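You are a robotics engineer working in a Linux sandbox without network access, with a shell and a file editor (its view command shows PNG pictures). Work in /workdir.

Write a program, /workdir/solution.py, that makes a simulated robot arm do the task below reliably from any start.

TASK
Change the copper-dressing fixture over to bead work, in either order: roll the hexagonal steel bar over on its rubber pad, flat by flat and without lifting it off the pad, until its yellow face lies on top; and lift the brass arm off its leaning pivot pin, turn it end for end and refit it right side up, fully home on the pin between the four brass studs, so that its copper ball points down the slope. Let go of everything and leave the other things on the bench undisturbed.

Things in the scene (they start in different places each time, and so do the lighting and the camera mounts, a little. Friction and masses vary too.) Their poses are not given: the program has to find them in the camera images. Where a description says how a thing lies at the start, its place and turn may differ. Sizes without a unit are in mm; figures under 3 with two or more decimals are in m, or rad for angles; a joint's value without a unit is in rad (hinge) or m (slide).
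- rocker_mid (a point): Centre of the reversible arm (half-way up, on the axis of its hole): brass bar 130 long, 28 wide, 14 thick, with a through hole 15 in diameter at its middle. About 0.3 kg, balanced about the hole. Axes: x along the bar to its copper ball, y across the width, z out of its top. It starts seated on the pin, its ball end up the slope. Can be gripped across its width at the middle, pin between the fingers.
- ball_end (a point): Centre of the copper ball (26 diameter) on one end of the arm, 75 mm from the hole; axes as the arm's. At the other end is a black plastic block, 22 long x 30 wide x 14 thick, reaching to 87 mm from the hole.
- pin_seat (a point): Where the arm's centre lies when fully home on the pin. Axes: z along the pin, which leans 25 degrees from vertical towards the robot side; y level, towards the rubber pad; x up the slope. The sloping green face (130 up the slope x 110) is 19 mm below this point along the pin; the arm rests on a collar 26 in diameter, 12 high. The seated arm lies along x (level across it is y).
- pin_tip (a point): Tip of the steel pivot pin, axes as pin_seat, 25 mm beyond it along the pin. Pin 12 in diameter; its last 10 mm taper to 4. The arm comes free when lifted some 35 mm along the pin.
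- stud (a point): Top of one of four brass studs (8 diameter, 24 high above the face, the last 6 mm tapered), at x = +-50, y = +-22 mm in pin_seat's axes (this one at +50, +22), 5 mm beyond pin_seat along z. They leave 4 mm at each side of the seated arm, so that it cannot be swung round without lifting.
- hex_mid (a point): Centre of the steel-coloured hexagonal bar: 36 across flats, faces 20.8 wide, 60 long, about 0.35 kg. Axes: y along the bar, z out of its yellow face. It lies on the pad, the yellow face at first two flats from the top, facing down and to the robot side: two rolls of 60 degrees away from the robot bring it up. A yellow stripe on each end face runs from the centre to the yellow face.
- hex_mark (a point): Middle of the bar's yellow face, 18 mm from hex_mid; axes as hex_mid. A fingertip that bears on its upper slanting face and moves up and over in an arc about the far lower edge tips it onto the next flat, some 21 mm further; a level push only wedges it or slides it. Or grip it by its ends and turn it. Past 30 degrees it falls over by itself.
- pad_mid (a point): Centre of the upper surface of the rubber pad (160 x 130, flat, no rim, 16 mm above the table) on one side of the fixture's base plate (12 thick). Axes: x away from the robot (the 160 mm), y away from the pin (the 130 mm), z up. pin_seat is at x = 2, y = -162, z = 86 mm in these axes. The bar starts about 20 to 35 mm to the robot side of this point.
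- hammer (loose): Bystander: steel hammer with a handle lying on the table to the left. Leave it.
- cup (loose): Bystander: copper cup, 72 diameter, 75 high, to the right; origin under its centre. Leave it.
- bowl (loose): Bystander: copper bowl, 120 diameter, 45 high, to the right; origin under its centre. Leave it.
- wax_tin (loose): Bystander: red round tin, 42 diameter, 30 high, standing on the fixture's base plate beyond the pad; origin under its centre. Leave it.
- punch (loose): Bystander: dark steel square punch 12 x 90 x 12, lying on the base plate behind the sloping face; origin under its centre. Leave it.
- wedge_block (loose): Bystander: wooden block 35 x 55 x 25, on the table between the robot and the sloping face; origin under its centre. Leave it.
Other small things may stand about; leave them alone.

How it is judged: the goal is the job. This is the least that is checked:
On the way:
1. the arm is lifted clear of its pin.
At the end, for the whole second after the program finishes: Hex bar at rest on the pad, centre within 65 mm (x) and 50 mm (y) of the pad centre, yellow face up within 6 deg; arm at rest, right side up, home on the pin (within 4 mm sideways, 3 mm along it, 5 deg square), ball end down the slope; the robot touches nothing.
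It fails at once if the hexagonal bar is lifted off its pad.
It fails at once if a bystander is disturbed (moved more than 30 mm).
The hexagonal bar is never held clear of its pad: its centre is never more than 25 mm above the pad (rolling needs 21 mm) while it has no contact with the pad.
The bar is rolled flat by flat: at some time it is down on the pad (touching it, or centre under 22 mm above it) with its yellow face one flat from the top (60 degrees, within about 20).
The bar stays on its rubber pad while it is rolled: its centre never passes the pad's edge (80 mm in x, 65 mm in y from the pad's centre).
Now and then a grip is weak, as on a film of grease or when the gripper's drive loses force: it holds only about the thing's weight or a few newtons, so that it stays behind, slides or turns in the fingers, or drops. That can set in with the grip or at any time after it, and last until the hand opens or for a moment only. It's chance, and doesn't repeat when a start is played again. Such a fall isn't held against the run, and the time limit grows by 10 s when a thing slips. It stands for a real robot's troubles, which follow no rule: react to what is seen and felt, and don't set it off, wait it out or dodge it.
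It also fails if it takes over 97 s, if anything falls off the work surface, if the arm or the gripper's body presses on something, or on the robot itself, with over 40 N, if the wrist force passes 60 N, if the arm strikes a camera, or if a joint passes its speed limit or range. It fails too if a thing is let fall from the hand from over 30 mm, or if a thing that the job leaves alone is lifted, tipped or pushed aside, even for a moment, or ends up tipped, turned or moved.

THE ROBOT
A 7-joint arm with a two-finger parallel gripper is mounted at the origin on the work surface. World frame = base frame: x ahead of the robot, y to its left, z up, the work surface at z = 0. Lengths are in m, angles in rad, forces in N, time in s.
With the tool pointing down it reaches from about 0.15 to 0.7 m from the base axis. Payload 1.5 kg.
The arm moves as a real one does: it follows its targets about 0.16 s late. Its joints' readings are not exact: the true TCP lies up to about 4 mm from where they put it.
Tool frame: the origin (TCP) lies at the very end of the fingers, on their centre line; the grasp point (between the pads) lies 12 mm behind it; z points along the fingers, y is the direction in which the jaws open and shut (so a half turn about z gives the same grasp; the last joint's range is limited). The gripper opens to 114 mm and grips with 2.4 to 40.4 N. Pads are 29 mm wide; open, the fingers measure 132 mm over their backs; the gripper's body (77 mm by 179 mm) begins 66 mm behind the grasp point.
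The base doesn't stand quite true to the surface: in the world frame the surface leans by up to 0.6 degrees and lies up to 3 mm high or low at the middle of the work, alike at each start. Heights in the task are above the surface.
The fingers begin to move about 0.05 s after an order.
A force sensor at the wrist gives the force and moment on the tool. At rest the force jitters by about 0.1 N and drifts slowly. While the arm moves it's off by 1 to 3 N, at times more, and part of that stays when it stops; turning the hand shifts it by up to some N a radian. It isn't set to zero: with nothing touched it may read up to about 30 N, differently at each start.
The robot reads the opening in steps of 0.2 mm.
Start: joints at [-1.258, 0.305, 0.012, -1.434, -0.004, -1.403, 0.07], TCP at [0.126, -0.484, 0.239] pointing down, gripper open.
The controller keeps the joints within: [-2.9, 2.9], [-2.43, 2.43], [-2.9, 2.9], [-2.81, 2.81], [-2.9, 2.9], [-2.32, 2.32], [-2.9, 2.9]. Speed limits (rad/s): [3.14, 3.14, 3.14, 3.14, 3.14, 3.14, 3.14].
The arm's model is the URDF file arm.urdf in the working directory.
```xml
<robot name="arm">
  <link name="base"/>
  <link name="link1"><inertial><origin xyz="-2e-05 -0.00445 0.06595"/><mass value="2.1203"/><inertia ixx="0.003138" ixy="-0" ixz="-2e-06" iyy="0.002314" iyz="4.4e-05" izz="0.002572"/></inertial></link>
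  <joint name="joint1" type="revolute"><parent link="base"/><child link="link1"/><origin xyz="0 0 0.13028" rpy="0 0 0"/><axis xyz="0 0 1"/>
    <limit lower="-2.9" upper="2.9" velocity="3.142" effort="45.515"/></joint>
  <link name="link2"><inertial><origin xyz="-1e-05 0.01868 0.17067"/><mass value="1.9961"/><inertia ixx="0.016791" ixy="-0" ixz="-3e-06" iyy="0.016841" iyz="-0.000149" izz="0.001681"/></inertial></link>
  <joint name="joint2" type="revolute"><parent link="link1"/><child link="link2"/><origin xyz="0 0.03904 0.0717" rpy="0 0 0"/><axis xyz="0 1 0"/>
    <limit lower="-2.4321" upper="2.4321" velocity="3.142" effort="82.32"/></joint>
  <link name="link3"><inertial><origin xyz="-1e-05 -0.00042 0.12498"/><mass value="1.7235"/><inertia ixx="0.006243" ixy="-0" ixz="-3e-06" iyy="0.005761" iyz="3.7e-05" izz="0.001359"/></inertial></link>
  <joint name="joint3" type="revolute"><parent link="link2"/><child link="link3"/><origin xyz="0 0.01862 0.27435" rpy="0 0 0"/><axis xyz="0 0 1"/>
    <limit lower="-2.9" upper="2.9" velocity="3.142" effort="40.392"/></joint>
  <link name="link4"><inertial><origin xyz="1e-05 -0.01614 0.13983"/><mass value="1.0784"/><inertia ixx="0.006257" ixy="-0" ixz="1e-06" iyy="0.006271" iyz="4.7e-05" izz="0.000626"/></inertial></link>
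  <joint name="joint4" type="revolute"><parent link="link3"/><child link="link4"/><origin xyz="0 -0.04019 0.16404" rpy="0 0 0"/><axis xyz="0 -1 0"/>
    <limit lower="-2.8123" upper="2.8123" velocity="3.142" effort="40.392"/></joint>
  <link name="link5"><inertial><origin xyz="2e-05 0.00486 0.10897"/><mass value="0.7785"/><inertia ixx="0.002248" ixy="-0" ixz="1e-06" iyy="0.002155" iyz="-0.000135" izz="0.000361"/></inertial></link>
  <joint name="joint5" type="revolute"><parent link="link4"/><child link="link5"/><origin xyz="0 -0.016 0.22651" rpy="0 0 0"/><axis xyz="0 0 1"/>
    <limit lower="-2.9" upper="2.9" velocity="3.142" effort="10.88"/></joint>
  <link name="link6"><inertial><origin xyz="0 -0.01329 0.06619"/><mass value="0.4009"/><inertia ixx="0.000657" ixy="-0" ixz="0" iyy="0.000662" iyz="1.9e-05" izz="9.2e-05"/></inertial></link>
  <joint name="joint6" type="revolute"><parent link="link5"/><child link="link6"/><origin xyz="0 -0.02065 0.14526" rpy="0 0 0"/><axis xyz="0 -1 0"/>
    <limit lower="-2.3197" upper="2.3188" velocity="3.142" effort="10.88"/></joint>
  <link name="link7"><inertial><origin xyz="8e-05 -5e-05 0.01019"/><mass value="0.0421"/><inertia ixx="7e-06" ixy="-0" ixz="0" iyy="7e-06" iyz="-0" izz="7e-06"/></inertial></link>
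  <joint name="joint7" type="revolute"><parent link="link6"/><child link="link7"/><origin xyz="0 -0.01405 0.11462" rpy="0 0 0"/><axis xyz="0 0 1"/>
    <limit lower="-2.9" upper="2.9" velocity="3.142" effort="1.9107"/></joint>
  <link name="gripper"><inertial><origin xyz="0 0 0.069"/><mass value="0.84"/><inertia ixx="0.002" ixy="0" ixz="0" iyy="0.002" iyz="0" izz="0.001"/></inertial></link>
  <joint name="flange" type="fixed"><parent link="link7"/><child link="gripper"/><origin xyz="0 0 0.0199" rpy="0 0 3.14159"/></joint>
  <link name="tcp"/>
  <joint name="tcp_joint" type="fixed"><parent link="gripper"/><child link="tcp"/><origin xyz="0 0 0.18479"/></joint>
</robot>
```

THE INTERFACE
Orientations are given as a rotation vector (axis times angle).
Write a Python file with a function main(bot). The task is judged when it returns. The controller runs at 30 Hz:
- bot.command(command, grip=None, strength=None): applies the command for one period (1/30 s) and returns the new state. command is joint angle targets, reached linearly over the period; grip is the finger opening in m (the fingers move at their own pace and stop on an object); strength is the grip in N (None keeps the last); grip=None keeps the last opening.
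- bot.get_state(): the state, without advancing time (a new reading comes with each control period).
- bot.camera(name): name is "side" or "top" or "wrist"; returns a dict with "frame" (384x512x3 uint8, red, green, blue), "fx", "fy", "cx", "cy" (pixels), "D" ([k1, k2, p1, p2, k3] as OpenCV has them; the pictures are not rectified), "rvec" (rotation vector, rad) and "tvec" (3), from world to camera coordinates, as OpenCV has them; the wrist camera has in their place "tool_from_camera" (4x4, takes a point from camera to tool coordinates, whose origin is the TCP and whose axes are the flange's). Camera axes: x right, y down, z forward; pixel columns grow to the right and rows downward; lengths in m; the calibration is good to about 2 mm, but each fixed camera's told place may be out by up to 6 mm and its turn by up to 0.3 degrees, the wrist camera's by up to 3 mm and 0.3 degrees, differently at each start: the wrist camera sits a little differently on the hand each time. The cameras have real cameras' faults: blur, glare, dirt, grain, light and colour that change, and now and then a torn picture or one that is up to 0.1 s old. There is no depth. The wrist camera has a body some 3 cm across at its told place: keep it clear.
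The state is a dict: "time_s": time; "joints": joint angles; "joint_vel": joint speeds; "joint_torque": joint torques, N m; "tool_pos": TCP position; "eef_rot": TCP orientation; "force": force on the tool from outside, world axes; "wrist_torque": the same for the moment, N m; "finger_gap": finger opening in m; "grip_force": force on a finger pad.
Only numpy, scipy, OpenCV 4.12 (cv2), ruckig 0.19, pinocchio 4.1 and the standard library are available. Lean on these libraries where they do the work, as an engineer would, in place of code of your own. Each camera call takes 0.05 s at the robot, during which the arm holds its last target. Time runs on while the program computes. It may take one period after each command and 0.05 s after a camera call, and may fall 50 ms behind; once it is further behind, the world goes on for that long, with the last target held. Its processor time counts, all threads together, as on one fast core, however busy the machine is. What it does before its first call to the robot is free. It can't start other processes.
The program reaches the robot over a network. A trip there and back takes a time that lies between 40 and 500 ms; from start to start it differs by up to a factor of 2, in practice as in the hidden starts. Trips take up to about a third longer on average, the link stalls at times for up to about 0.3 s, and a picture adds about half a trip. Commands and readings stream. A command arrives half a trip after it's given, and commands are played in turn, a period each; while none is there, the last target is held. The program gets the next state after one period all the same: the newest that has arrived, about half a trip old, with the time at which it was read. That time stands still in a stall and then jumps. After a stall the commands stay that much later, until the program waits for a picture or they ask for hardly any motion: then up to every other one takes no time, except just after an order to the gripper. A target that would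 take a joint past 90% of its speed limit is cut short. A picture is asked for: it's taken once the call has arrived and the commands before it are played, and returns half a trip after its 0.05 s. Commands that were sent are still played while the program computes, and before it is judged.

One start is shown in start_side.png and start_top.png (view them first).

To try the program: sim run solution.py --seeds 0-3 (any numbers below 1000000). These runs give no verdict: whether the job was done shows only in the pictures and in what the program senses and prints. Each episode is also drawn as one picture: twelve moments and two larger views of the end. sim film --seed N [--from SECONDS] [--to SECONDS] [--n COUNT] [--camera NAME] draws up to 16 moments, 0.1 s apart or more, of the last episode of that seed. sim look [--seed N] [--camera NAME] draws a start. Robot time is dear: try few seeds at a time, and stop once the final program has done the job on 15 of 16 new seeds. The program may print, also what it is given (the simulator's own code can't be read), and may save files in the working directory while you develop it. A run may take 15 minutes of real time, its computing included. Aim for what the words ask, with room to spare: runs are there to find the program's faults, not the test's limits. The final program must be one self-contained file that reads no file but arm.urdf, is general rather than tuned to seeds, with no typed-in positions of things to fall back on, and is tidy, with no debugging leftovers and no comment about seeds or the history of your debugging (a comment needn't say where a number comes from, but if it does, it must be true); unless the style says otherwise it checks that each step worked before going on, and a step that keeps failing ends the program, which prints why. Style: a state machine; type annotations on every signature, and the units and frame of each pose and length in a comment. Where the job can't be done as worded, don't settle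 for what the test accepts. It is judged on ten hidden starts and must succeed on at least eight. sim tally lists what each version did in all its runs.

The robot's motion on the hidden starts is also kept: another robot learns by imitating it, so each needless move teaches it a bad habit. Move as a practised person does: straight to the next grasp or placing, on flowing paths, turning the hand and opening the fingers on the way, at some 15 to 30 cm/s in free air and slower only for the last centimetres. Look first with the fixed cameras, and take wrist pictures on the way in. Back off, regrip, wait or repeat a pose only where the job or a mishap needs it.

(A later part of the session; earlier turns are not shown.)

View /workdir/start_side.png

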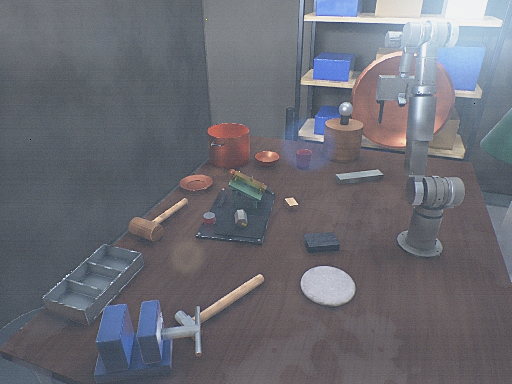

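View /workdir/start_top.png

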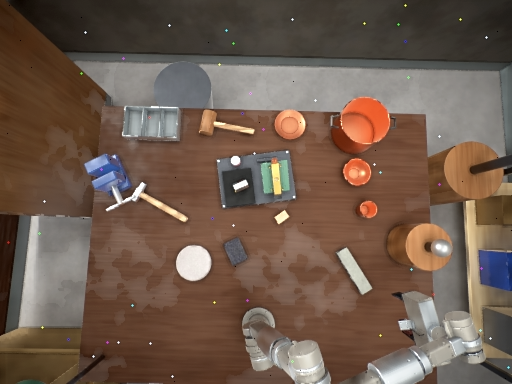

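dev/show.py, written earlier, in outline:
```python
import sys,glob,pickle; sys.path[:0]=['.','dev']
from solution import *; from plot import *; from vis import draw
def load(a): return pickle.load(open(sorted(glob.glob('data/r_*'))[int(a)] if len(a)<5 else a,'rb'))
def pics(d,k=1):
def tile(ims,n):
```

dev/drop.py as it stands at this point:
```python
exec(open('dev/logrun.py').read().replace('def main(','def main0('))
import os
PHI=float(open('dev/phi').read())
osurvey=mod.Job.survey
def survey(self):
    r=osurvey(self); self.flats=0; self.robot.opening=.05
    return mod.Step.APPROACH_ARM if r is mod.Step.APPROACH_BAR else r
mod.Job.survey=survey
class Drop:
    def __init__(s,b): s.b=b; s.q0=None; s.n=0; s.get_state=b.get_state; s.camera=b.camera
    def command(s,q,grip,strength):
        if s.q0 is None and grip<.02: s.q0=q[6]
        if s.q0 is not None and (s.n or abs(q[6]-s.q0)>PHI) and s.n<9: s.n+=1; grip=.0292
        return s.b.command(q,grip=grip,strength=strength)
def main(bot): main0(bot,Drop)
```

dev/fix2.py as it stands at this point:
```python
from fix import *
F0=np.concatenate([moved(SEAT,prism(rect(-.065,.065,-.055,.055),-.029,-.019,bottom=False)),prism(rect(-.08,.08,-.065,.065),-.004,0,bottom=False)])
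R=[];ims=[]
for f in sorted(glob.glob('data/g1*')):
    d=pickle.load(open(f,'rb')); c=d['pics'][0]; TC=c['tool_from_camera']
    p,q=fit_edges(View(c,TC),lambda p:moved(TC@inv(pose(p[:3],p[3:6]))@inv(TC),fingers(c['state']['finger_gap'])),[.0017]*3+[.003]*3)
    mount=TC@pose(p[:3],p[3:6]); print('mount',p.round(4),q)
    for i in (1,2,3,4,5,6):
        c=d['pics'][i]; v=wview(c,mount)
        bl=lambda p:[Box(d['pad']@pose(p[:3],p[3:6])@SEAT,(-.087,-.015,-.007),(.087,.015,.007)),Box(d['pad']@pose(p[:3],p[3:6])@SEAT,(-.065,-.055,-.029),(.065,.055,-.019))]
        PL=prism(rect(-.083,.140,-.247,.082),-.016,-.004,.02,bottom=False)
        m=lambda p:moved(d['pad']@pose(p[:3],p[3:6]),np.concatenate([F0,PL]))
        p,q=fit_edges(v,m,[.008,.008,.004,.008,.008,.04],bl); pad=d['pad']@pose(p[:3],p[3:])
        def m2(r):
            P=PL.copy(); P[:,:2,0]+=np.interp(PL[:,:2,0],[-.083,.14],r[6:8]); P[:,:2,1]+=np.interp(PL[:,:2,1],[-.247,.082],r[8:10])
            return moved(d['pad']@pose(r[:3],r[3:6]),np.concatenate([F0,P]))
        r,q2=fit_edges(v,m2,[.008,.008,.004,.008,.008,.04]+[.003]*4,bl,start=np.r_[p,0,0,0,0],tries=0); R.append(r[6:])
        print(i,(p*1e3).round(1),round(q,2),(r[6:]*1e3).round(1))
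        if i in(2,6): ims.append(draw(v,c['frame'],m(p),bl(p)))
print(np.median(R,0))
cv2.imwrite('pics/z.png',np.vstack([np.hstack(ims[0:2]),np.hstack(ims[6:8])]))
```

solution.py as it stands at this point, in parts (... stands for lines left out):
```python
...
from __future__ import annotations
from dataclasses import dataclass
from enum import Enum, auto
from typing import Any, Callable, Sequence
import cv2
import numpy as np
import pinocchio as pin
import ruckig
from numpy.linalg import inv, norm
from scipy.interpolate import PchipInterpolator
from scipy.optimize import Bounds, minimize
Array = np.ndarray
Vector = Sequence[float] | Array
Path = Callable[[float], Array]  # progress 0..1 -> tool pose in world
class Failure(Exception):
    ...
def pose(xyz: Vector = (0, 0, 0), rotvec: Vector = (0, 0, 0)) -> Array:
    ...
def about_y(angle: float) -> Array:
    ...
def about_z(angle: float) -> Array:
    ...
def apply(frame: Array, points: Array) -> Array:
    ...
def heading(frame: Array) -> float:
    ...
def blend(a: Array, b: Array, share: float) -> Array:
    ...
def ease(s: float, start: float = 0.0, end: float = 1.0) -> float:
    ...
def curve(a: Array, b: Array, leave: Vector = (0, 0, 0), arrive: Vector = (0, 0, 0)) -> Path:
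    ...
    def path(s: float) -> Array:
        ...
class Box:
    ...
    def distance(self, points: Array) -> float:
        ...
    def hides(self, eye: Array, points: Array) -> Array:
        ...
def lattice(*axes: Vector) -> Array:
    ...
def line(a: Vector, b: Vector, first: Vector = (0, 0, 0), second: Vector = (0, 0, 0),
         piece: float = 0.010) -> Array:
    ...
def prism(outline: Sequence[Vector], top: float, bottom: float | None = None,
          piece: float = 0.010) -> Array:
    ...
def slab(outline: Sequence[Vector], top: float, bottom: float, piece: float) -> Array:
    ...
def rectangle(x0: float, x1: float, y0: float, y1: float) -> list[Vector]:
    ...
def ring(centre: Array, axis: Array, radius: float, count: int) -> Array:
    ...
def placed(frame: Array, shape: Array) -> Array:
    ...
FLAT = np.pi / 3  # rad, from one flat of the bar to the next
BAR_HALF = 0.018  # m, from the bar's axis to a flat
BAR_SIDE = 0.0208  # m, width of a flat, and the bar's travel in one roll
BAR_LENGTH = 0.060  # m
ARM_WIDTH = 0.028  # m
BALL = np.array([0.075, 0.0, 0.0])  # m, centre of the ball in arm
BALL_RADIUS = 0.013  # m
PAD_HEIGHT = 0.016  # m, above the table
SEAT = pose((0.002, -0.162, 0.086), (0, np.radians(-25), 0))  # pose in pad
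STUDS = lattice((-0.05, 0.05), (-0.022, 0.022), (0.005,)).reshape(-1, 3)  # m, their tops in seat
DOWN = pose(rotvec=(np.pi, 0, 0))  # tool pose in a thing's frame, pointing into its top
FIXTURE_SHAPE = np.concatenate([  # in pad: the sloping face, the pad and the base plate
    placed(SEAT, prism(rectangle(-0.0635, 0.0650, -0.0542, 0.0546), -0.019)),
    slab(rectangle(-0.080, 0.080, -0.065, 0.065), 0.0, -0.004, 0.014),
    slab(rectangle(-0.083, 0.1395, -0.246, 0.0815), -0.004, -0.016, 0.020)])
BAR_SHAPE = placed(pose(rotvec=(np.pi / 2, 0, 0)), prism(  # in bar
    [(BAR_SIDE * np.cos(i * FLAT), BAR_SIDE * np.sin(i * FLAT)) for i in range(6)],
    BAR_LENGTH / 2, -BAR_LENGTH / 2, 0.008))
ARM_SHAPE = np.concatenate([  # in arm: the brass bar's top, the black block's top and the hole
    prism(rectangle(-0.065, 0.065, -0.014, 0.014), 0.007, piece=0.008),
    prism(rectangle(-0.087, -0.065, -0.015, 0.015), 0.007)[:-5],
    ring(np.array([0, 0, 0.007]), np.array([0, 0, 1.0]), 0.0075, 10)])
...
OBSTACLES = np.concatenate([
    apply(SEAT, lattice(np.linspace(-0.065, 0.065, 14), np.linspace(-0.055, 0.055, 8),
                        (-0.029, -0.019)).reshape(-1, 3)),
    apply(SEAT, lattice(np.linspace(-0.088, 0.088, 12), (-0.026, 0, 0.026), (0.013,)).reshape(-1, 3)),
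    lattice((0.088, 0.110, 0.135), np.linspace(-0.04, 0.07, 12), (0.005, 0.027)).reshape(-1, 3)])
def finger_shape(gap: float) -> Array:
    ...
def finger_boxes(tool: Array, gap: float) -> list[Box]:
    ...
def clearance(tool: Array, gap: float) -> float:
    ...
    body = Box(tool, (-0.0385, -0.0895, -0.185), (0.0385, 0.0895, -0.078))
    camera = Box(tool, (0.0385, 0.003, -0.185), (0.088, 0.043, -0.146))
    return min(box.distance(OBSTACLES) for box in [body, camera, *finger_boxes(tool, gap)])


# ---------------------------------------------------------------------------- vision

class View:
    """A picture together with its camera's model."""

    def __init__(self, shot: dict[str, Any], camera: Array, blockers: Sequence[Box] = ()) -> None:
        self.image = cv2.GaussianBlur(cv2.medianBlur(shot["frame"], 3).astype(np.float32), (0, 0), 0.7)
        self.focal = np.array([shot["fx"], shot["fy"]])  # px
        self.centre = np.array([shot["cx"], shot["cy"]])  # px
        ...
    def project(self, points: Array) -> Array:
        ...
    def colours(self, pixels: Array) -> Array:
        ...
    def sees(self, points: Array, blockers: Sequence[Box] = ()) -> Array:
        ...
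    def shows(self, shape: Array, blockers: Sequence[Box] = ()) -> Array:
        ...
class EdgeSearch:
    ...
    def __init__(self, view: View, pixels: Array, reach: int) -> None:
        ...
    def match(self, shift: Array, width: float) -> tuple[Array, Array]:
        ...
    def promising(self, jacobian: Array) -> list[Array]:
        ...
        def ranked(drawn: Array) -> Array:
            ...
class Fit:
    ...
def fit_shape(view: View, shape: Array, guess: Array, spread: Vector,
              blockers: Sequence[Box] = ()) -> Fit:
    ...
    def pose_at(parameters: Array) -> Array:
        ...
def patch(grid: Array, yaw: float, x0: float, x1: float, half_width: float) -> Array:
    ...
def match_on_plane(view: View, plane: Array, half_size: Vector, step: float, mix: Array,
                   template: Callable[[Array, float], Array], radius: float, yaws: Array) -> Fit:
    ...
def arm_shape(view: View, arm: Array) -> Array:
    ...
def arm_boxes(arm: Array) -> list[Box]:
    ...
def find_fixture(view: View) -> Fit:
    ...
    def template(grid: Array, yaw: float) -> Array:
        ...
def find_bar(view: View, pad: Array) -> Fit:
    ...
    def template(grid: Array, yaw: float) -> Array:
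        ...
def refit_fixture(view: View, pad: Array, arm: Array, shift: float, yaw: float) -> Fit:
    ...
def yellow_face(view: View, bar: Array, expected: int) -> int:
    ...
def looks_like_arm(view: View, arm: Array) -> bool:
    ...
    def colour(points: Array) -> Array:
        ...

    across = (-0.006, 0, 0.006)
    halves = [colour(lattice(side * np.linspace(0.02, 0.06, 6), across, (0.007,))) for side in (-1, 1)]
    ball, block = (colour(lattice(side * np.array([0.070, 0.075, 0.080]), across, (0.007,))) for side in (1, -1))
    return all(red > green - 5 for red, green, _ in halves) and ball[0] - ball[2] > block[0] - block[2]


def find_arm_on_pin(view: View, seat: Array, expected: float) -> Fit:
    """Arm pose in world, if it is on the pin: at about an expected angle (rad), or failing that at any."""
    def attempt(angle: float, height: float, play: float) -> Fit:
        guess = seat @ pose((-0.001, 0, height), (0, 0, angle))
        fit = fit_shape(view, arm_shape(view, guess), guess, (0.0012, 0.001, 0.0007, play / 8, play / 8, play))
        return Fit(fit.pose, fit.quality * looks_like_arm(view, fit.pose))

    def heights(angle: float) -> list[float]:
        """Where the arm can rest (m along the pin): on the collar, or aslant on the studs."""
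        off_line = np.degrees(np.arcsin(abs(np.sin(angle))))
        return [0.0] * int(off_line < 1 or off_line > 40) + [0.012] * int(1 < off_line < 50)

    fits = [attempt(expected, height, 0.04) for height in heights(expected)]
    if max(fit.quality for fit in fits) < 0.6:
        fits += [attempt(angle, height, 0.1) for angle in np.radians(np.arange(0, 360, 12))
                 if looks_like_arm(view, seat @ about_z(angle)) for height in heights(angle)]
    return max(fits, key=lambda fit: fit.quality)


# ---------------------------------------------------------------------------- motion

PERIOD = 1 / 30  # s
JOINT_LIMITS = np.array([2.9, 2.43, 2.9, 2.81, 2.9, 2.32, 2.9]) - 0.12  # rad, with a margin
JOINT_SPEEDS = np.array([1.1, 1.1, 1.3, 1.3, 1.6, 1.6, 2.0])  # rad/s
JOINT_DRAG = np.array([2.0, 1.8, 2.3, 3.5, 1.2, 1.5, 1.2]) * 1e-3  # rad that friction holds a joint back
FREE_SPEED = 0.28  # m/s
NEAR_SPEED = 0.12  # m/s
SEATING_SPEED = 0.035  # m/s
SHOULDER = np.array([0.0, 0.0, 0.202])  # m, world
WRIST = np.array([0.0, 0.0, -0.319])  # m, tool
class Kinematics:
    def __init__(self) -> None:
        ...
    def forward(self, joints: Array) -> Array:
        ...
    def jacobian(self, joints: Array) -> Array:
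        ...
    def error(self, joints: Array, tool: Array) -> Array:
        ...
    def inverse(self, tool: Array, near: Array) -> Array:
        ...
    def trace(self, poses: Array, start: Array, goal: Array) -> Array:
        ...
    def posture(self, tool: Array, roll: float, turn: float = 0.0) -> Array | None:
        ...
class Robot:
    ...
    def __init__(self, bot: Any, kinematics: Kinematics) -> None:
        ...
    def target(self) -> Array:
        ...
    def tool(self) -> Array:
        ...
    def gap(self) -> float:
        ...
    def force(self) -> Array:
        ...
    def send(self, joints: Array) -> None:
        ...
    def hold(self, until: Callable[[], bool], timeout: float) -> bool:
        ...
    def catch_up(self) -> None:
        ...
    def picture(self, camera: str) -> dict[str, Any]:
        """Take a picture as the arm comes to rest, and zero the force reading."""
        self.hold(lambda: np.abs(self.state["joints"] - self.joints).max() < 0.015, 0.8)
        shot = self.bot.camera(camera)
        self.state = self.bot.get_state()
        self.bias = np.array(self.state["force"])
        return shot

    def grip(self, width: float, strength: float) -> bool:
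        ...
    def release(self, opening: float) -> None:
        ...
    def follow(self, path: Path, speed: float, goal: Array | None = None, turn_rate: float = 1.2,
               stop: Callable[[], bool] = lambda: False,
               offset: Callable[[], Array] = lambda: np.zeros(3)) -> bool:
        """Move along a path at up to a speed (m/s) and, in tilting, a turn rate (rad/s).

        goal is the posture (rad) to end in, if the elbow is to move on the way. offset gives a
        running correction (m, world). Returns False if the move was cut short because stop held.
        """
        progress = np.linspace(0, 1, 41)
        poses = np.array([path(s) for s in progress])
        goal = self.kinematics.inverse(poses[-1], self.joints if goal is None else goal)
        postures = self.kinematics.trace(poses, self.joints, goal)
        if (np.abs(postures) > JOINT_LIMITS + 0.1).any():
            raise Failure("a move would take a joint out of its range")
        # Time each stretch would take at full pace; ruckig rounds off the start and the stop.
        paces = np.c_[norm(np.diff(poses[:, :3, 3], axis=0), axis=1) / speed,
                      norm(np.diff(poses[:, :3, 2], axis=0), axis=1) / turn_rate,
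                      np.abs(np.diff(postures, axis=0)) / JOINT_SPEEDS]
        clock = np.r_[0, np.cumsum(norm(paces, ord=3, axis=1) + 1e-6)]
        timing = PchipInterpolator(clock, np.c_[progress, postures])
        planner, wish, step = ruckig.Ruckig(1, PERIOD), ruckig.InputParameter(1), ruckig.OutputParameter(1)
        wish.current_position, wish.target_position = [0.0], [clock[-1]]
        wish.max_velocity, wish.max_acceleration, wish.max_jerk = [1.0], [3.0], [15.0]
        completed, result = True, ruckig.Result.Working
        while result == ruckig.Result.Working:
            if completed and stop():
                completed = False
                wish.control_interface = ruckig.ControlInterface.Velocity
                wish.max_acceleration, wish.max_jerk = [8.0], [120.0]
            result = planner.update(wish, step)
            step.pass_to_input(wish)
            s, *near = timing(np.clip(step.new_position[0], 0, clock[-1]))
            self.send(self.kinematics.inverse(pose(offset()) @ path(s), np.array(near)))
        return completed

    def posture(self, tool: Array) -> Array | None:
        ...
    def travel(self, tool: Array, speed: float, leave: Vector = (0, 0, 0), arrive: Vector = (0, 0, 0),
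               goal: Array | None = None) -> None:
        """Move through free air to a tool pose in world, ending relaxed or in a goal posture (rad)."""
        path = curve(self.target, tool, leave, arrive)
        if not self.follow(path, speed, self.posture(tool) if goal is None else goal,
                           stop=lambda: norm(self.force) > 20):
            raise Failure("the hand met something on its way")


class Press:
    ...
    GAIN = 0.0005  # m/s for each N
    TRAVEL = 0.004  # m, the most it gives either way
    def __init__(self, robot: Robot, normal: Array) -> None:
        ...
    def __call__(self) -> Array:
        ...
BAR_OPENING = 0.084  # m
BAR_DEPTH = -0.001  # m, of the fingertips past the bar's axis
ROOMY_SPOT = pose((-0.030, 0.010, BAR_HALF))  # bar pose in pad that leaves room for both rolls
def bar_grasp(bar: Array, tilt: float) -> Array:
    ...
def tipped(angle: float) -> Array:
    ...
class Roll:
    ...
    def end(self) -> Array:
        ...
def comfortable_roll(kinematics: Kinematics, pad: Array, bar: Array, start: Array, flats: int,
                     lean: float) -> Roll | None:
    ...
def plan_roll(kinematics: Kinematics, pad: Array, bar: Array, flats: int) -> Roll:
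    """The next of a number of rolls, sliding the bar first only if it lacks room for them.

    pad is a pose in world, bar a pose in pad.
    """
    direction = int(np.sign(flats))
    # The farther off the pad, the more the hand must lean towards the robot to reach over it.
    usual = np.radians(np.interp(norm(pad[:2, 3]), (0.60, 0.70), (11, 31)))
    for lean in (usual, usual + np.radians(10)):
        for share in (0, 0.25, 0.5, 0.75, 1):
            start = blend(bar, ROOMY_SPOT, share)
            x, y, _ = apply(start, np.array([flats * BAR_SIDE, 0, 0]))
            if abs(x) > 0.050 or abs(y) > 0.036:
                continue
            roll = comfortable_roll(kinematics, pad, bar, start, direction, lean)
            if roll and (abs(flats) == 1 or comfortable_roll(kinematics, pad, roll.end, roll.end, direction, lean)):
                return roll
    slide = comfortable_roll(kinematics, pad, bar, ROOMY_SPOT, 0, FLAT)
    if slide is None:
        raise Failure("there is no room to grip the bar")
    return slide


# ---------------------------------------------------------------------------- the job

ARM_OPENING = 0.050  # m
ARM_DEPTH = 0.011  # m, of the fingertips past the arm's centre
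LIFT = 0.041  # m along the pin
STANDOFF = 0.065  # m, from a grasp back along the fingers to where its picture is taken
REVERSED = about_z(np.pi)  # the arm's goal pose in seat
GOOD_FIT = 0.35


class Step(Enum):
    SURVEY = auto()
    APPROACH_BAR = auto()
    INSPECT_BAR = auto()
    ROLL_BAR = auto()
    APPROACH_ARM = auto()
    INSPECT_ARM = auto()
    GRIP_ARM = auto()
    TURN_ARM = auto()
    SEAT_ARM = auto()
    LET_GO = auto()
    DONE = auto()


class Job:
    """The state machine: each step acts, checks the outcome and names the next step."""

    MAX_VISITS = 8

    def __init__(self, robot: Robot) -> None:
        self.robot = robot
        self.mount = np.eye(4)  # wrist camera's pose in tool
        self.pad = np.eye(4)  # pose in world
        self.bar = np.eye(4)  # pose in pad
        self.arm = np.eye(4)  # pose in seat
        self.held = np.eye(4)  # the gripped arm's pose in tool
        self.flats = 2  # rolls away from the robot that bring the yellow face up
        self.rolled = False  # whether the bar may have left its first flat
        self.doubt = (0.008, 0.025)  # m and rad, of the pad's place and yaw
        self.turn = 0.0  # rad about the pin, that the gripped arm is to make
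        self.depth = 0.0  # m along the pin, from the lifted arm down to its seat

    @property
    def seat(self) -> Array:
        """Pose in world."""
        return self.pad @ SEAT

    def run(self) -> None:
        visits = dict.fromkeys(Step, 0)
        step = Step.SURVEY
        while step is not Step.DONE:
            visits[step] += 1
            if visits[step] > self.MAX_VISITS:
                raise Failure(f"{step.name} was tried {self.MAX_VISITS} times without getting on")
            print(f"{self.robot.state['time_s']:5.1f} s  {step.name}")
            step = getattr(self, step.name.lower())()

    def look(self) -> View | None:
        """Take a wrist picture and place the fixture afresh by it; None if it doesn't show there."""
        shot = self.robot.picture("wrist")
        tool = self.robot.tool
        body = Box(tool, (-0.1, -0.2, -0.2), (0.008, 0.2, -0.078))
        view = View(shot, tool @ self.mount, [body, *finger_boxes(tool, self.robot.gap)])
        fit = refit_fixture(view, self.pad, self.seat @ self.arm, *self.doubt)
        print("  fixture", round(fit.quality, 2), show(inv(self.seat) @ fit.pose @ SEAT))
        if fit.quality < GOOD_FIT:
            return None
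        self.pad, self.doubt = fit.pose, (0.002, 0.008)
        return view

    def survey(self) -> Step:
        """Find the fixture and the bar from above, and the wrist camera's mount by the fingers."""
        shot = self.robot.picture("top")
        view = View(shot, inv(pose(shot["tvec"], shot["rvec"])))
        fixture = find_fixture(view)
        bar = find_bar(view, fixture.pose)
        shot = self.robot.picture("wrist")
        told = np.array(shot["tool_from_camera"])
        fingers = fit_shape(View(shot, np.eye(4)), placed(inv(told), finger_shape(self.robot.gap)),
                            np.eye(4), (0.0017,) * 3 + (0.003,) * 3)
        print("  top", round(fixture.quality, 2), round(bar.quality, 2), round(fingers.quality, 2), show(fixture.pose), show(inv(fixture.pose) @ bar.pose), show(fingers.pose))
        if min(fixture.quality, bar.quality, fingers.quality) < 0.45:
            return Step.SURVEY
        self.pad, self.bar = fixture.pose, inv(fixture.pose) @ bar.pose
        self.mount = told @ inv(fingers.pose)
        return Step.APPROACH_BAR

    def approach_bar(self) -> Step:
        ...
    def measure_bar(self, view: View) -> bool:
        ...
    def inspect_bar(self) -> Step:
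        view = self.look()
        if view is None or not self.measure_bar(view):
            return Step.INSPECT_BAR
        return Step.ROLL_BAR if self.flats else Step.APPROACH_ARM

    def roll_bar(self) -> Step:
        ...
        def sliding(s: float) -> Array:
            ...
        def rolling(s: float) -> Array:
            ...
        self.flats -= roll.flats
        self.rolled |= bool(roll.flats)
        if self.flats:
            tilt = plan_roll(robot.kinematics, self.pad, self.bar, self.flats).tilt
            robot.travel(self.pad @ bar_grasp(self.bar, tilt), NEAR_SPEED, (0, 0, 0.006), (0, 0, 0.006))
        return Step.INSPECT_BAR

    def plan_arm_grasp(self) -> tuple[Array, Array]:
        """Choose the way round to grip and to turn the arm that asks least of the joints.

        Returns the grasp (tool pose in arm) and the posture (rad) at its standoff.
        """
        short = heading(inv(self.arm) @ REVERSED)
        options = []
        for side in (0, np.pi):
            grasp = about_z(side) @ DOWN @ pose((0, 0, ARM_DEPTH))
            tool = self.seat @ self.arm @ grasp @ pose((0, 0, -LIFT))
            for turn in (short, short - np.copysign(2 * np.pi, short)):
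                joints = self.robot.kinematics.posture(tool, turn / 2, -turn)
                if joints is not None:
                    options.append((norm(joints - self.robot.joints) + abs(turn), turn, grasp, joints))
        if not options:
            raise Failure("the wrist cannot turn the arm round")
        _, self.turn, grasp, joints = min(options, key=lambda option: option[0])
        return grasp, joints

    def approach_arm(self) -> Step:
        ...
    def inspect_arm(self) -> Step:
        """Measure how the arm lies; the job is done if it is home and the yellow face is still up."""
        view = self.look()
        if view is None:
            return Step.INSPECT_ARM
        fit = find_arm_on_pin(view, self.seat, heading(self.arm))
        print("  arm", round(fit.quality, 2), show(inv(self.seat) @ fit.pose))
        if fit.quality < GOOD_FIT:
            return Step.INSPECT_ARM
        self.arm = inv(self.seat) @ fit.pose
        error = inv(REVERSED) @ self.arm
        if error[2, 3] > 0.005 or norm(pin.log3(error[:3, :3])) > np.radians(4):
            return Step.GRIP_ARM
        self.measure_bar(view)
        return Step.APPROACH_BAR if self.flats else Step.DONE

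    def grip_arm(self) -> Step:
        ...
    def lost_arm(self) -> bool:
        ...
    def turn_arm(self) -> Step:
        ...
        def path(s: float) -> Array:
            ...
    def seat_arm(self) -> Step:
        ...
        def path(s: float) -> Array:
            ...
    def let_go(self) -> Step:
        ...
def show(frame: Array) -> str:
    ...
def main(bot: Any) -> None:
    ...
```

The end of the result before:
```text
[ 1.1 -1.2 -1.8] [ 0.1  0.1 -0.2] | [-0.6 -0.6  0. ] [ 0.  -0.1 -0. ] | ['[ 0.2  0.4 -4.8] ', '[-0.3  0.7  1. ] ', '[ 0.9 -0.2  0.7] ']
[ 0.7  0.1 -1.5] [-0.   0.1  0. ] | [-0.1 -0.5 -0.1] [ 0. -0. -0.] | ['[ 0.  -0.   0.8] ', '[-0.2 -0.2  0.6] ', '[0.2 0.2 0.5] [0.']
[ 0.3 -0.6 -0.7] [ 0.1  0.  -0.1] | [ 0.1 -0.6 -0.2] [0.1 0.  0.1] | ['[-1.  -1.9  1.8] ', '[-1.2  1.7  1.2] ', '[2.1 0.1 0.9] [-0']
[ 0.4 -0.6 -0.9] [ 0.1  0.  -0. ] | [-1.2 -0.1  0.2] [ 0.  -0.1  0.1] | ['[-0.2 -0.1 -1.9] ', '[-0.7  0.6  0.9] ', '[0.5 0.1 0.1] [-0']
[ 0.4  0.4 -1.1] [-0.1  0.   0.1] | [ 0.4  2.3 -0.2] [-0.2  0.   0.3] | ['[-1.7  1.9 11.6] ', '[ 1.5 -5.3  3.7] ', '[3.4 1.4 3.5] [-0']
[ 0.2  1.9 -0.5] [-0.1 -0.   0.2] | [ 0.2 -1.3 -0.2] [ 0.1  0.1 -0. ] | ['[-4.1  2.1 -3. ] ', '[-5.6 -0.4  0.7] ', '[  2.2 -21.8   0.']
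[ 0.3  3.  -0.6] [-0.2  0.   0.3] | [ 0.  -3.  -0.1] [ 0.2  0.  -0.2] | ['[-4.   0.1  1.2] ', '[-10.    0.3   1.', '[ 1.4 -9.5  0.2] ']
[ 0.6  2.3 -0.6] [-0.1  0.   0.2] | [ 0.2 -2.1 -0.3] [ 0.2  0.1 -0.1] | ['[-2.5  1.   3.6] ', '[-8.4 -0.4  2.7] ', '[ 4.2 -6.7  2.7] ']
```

```bash
cd /workdir; python - <<'E'
s=open('solution.py').read()
def between(a,b,new):
    global s
    i=s.index(a); j=s.index(b,i); s=s[:i]+new+s[j:]
def rep(a,b):
    global s
    assert a in s,a
    s=s.replace(a,b)
rep("self.joints).max() < 0.015, 0.8)","self.joints).max() < 0.006, 0.5)")
rep('''def find_arm_on_pin(''','''def fit_arm(view: View, guesses: Sequence[Array], spread: Vector) -> Fit:
    """The best arm pose in world from several guesses in world; spread is as for fit_shape."""
    fits = [fit_shape(view, arm_shape(view, guess), guess, spread) for guess in guesses]
    fits = [fit for fit in fits if looks_like_arm(view, fit.pose)]
    return max(fits, key=lambda fit: fit.quality, default=Fit(np.eye(4), 0.0))


def find_arm_in_hand(view: View, expected: Array) -> Fit:
    """Arm pose in world after it has slid and pitched between the fingers from an expected pose in world."""
    guesses = [expected @ pose((x, 0, -0.006), (0, pitch, 0))
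               for x in np.linspace(-0.028, 0.028, 5) for pitch in np.linspace(-0.5, 0.5, 5)]
    rough = fit_arm(view, guesses, (0.006, 0.0005, 0.005, 0, 0.1, 0.008))
    return fit_arm(view, [rough.pose], (0.003, 0.001, 0.004, 0, 0.05, 0.01))


def find_loose_arm(view: View, pad: Array) -> Fit:
    """Arm pose in world when it has fallen on or beside the fixture (pad pose in world)."""
    def template(grid: Array, yaw: float) -> Array:
        return patch(grid, yaw, -0.065, 0.065, 0.014)

    guesses = []
    for height in (0.0, 0.03, 0.06, 0.09):  # m above the pad
        rough = match_on_plane(view, pad @ pose((-0.08, -0.15, height)), (0.16, 0.16), 0.004,
                               np.array([[0.5], [0.5], [-1]]), template, 0.08, np.radians(np.arange(0, 180, 6)))
        guesses += [rough.pose @ about_z(end) @ pose((0, 0, -0.007), (0, pitch, 0))
                    for end in (0, np.pi) for pitch in (-0.5, 0, 0.5)]
    rough = fit_arm(view, guesses, (0.008, 0.004, 0.015, 0.05, 0.15, 0.06))
    return fit_arm(view, [rough.pose], LOOSE_SPREAD)


def find_arm_on_pin(''')
between("    def attempt(angle","# ---------------------------------------------------------------------------- motion",'''    def resting(angle: float) -> list[Array]:
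        """Poses in world in which it can rest at an angle (rad): on the collar, or aslant on the studs."""
        aslant = np.degrees(np.arcsin(abs(np.sin(angle))))
        heights = [0.0] * int(aslant < 5 or aslant > 40) + [0.012] * int(3 < aslant < 50)  # m along the pin
        return [seat @ pose((-0.001, 0, height), (0, 0, angle)) for height in heights]

    fit = fit_arm(view, resting(expected), (0.0012, 0.001, 0.0007, 0.005, 0.005, 0.04))
    if fit.quality > SURE_FIT:
        return fit
    guesses = [guess for angle in np.radians(np.arange(0, 360, 10)) for guess in resting(angle)
               if looks_like_arm(view, guess)]
    return max(fit, fit_arm(view, guesses, (0.0012, 0.0012, 0.0015, 0.03, 0.03, 0.08)), key=lambda fit: fit.quality)


''')
rep("GOOD_FIT = 0.35\n","")
rep("class View:",'''GOOD_FIT = 0.35  # quality below which a fit is not used
SURE_FIT = 0.6  # quality above which no other pose is looked for
LOOSE_SPREAD = (0.005, 0.005, 0.008, 0.05, 0.08, 0.04)  # m and rad, of a fallen arm's pose


class View:''')
rep('''        path = curve(self.target, tool, leave, arrive)
        if not self.follow(path, speed, self.posture(tool) if goal is None else goal,
                           stop=lambda: norm(self.force) > 20):
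''','''        goal = self.posture(tool) if goal is None else goal
        direct = curve(self.target, tool, leave, arrive)
        twist = heading(inv(self.target) @ tool)
        # Go the long way round if that is where the last joint is to end up.
        laps = 0 if goal is None else round((goal[6] - self.joints[6] - twist) / (2 * np.pi))
        if not self.follow(lambda s: direct(s) @ about_z(2 * np.pi * laps * ease(s)), speed, goal,
                           stop=lambda: norm(self.force) > 25):
''')
rep('''        postures = self.kinematics.trace(''','''        if (np.abs(goal) > JOINT_LIMITS + 0.06).any():
            relaxed = self.kinematics.posture(poses[-1], goal[6])
            goal = goal if relaxed is None else relaxed
        postures = self.kinematics.trace(''')
rep("""    GRIP_ARM = auto()
    TURN_ARM = auto()
""","""    SEARCH_ARM = auto()
    GRIP_ARM = auto()
    CARRY_ARM = auto()
    TURN_ARM = auto()
    SIGHT_ARM = auto()
""")
rep("MAX_VISITS = 8","MAX_VISITS = 10")
between("    def plan_arm_grasp(","def show(",'''    def plan_arm_grasp(self) -> tuple[Array, Array | None]:
        """Choose the way round to grip and to turn the arm that asks least of the joints.

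        Returns the grasp (tool pose in arm) and the posture (rad) to take it in.
        """
        kinematics = self.robot.kinematics
        above = self.seat @ pose((0, 0, LIFT), (0, 0, heading(self.arm)))  # arm pose in world
        short = heading(inv(self.arm) @ REVERSED)
        options = []
        for side in (0, np.pi):
            grasp = about_z(side) @ DOWN @ pose((0, 0, LOOSE_DEPTH if self.loose else ARM_DEPTH))
            for turn in (short, short - np.copysign(2 * np.pi, short)):
                joints = kinematics.posture(above @ grasp, turn / 2, -turn)
                if joints is not None:
                    options.append((norm(joints - self.robot.joints) + abs(turn), turn, grasp, joints))
        if not options:
            raise Failure("the wrist cannot turn the arm round")
        _, self.turn, grasp, joints = min(options, key=lambda option: option[0])
        return grasp, kinematics.posture(self.seat @ self.arm @ grasp, joints[6]) if self.loose else joints

    def approach_arm(self) -> Step:
        grasp, joints = self.plan_arm_grasp()
        tool = self.seat @ self.arm @ grasp @ pose((0, 0, -STANDOFF))
        climb = max(1.6 * (0.13 - self.robot.target[2, 3]), 0)  # m, to get over the slope
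        self.robot.travel(tool, FREE_SPEED, (0, 0, climb), -climb / 4 * tool[:3, 2], joints)
        self.robot.opening, self.doubt = ARM_OPENING, np.maximum(self.doubt, (0.003, 0.01))
        return Step.INSPECT_ARM

    def inspect_arm(self) -> Step:
        """Measure how the arm lies; the job is done if it is home and the yellow face is still up."""
        for _ in range(2):
            view = self.look()
            fit = (fit_arm(view, [self.seat @ self.arm], LOOSE_SPREAD) if self.loose
                   else find_arm_on_pin(view, self.seat, heading(self.arm)))
            print("  arm", round(fit.quality, 2), show(inv(self.seat) @ fit.pose))
            if fit.quality > 0.45:
                break
        else:
            return Step.SEARCH_ARM
        self.arm = inv(self.seat) @ fit.pose
        error = inv(REVERSED) @ self.arm
        if norm(error[:3, 3]) < 0.006 and norm(pin.log3(error[:3, :3])) < np.radians(4):
            self.measure_bar(view)
            return Step.APPROACH_BAR if self.flats else Step.DONE
        askew = inv(self.seat @ self.arm @ self.plan_arm_grasp()[0]) @ self.robot.target
        lined_up = norm(askew[:2, 3]) < 0.02 and abs(heading(askew)) < 0.2
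        return Step.GRIP_ARM if lined_up else Step.APPROACH_ARM

    def search_arm(self) -> Step:
        """The arm is not where it was expected: look over the fixture and the table before it."""
        self.robot.travel(self.pad @ pose((-0.06, -0.14, 0.27)) @ DOWN, FREE_SPEED, (0, 0, 0.08),
                          goal=self.robot.kinematics.posture(self.pad @ pose((-0.06, -0.14, 0.27)) @ DOWN, 0.0))
        view = self.look()
        fit = max(find_arm_on_pin(view, self.seat, heading(self.arm)), find_loose_arm(view, self.pad),
                  key=lambda fit: fit.quality)
        print("  loose", round(fit.quality, 2), show(inv(self.pad) @ fit.pose))
        if fit.quality < 0.45:
            raise Failure("the arm is not to be seen on or near the fixture")
        self.arm = inv(self.seat) @ fit.pose
        return Step.APPROACH_ARM

    def grip_arm(self) -> Step:
        robot = self.robot
        grasp, joints = self.plan_arm_grasp()
        tool = self.seat @ self.arm @ grasp
        robot.follow(curve(robot.target, tool, arrive=-0.02 * tool[:3, 2]),
                     SEATING_SPEED if self.loose else NEAR_SPEED, joints, stop=lambda: norm(robot.force) > 10)
        self.held = inv(robot.target) @ self.seat @ self.arm
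        if not robot.grip(ARM_WIDTH, 18.0):
            return Step.LET_GO
        return Step.CARRY_ARM if self.loose else Step.TURN_ARM

    def lost_arm(self) -> bool:
        return self.robot.gap < ARM_WIDTH - 0.004

    def carry_arm(self) -> Step:
        """Bring an arm that had fallen back over the pin."""
        robot = self.robot
        above = pose((0, 0, LIFT + 0.015), (0, 0, heading(self.arm)))  # arm pose in seat
        tool = self.seat @ above @ inv(self.held)
        arc = curve(robot.target, tool, (0, 0, max(2 * (tool - robot.target)[2, 3], 0.08)), 0.05 * self.seat[:3, 2])
        if robot.follow(arc, NEAR_SPEED, robot.posture(tool), stop=self.lost_arm):
            self.arm = above
            return Step.TURN_ARM
        return Step.LET_GO

    def turn_arm(self) -> Step:
        """Lift the arm off along the pin and turn it, keeping its hole over the pin's tip."""
        robot = self.robot
        start = self.arm
        self.height = max(LIFT, start[2, 3] + 0.008)
        square = pose((0, 0, start[2, 3]), (0, 0, np.pi - self.turn))  # in seat; the turn takes it to the goal
        on_axis = norm(start[:2, 3]) < 0.004 and start[2, 2] > 0.995
        squaring = (0, 0.25) if on_axis else (0.25, 0.8)  # an arm that is askew has to come free first

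        def path(s: float) -> Array:
            rise = (self.height - start[2, 3]) * ease(s, 0, 0.45)
            arm = pose((0, 0, rise), (0, 0, self.turn * ease(s, 0.25, 1))) @ blend(start, square, ease(s, *squaring))
            return self.seat @ arm @ inv(self.held)

        robot.follow(path, NEAR_SPEED, robot.joints - self.turn * np.eye(7)[6],
                     stop=lambda: self.lost_arm() or norm(robot.force) > 14)
        self.arm = inv(self.seat) @ robot.target @ self.held
        return Step.LET_GO if self.lost_arm() else Step.SIGHT_ARM

    def sight_arm(self) -> Step:
        """Measure the hole against the pin, and whether the arm has shifted in the fingers."""
        robot = self.robot
        view = self.look()
        if self.lost_arm():
            return Step.LET_GO
        expected = robot.tool @ self.held
        fit = fit_arm(view, [expected], (0.002, 0.0005, 0.0003, 0, 0.004, 0.008))
        print("  held", round(fit.quality, 2), show(inv(expected) @ fit.pose), show(inv(self.seat) @ fit.pose))
        if fit.quality < SURE_FIT:
            slipped = find_arm_in_hand(view, expected)
            print("  slipped", round(slipped.quality, 2), show(inv(expected) @ slipped.pose), show(inv(self.seat) @ slipped.pose))
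            if slipped.quality > fit.quality + 0.08:
                fit = slipped
                self.height += self.seat[:3, 2] @ (fit.pose - expected)[:3, 3]
        if fit.quality < GOOD_FIT:
            return Step.SIGHT_ARM
        self.held = inv(robot.tool) @ fit.pose
        self.arm = inv(self.seat) @ robot.target @ self.held
        error = inv(REVERSED) @ self.arm
        pulled = norm((robot.tool - robot.target)[:3, 3]) > 0.007
        if norm(error[:2, 3]) < 0.008 and norm(pin.log3(error[:3, :3])) < 0.1 and not pulled:
            return Step.SEAT_ARM
        left = -heading(error)  # rad still to turn
        self.turn = left if abs(left) < 0.5 or left * self.turn > 0 else left + np.copysign(2 * np.pi, self.turn)
        return Step.TURN_ARM

    def seat_arm(self) -> Step:
        """Lower the arm along the pin until the collar bears it."""
        robot = self.robot
        start, top, axis = self.arm, robot.target, self.seat[:3, 2]
        above = pose((0, 0, start[2, 3])) @ REVERSED
        aligned = np.clip(1 - 0.034 / self.height, 0.1, 0.4)  # share of the way down to the pin's tip

        def path(s: float) -> Array:
            arm = pose((0, 0, -s * (self.height + 0.0005))) @ blend(start, above, ease(s, 0, aligned))
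            return self.seat @ arm @ inv(self.held)

        robot.follow(path, SEATING_SPEED, stop=lambda: self.lost_arm() or robot.force @ axis > 6)
        robot.catch_up()
        left = self.height - axis @ (top - robot.tool)[:3, 3]  # m above the seat
        print("  left", round(left * 1e3, 1), robot.force.round(1))
        if left > 0.022 and not self.lost_arm():  # it has landed on the pin's tip
            robot.follow(curve(robot.target, top), NEAR_SPEED)
            return Step.SIGHT_ARM
        self.arm = REVERSED
        return Step.LET_GO

    def let_go(self) -> Step:
        """Open, and draw back to where the whole arm can be seen."""
        robot = self.robot
        robot.release(ARM_OPENING)
        if self.loose:
            tool = robot.target @ pose((0, 0, -STANDOFF))
        else:
            rise = STANDOFF - ARM_DEPTH - apply(inv(self.seat), robot.target[:3, 3])[2]
            tool = pose(max(rise, 0.005) * self.seat[:3, 2]) @ robot.target
        robot.follow(curve(robot.target, tool), FREE_SPEED)
        return Step.INSPECT_ARM


''')
between("    def look(self)","    def survey(",'''    def look(self) -> View:
        """Take a wrist picture in which the fixture shows, and place the fixture afresh by it."""
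        for _ in range(4):
            shot = self.robot.picture("wrist")
            tool = self.robot.tool
            body = Box(tool, (-0.1, -0.2, -0.2), (0.008, 0.2, -0.078))  # what fills the picture's foot
            view = View(shot, tool @ self.mount, [body, *finger_boxes(tool, self.robot.gap)])
            fit = refit_fixture(view, self.pad, self.seat @ self.arm, *self.doubt)
            print("  fixture", round(fit.quality, 2), show(inv(self.seat) @ fit.pose @ SEAT))
            if fit.quality > GOOD_FIT:
                self.pad, self.doubt = fit.pose, np.array([0.002, 0.008])
                return view
            if self.doubt[0] < 0.004:  # little of it is in view, but its place is known well enough
                return view
        raise Failure("the wrist camera does not find the fixture")

''')
rep("""        view = self.look()
        if view is None or not self.measure_bar(view):""","""        if not self.measure_bar(self.look()):""")
rep("self.doubt = (0.008, 0.025)","self.doubt = np.array([0.008, 0.025])")
rep("self.depth = 0.0  # m along the pin, from the lifted arm down to its seat","self.height = 0.0  # m along the pin, of the lifted arm above its seat")
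rep("LIFT = 0.041","LOOSE_DEPTH = 0.003  # m, the same for an arm that may be lying on the table\nLIFT = 0.041")
rep('''    def run(self)''','''    @property
    def loose(self) -> bool:
        """Whether the arm's hole is off the pin's axis."""
        return bool(norm(self.arm[:2, 3]) > 0.006)

    def run(self)''')
open('solution.py','w').write(s)

s=open('dev/drop.py').read()
s=s.replace("PHI=float(open('dev/phi').read())","PHI,DUR,GAP=map(float,open('dev/phi').read().split())")
s=s.replace("s.n=0; s.get_state","s.n=0; s.t=None; s.get_state").replace("if s.q0 is not None and (s.n or abs(q[6]-s.q0)>PHI) and s.n<9: s.n+=1; grip=.0292","t=s.b.get_state()['time_s']\n        if s.q0 is not None and s.t is None and abs(q[6]-s.q0)>PHI: s.t=t\n        if s.t is not None and t<s.t+DUR: grip=GAP")
open('dev/drop.py','w').write(s)
E
python - <<'E'
import sys,time; sys.path.insert(0,'/workdir/dev'); import os; os.chdir('/workdir')
from show import *
ims=[]
for a in ('-4','-3','-2','-1'):
    d=load(a); f=[f for f in d['fits'] if f[0]==3][1]; v=View(d['pics'][3],inv(f[1]),[Box(*b) for b in f[2]])
    t=time.time(); r=find_arm_in_hand(v,f[4]); print(r.quality,show(inv(f[4])@r.pose),time.time()-t)
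    d['fits']=[(3,f[1],f[2],arm_shape(v,r.pose),0,0,[],r.pose,r.quality)]; ims.append(pics(d)[3])
cv2.imwrite('pics/z.png',tile(ims,2))
E
```

View /workdir/pics/z.png

```text
0.7023609777284988 [-3.2 -0.1 -5. ] [ 0.  -7.8 -0.3] 0.37285804748535156
0.5083811821904686 [-21.6  -0.3  -6.2] [-0.  -0.5 -0.1] 0.35091233253479004
0.634102827077731 [  5.4   1.  -12.6] [  0.2 -11.6  -1.3] 0.35575246810913086
0.7542980346039929 [ 25.7  -0.5 -18.6] [-0.3 25.7 -1.3] 0.3424527645111084
```

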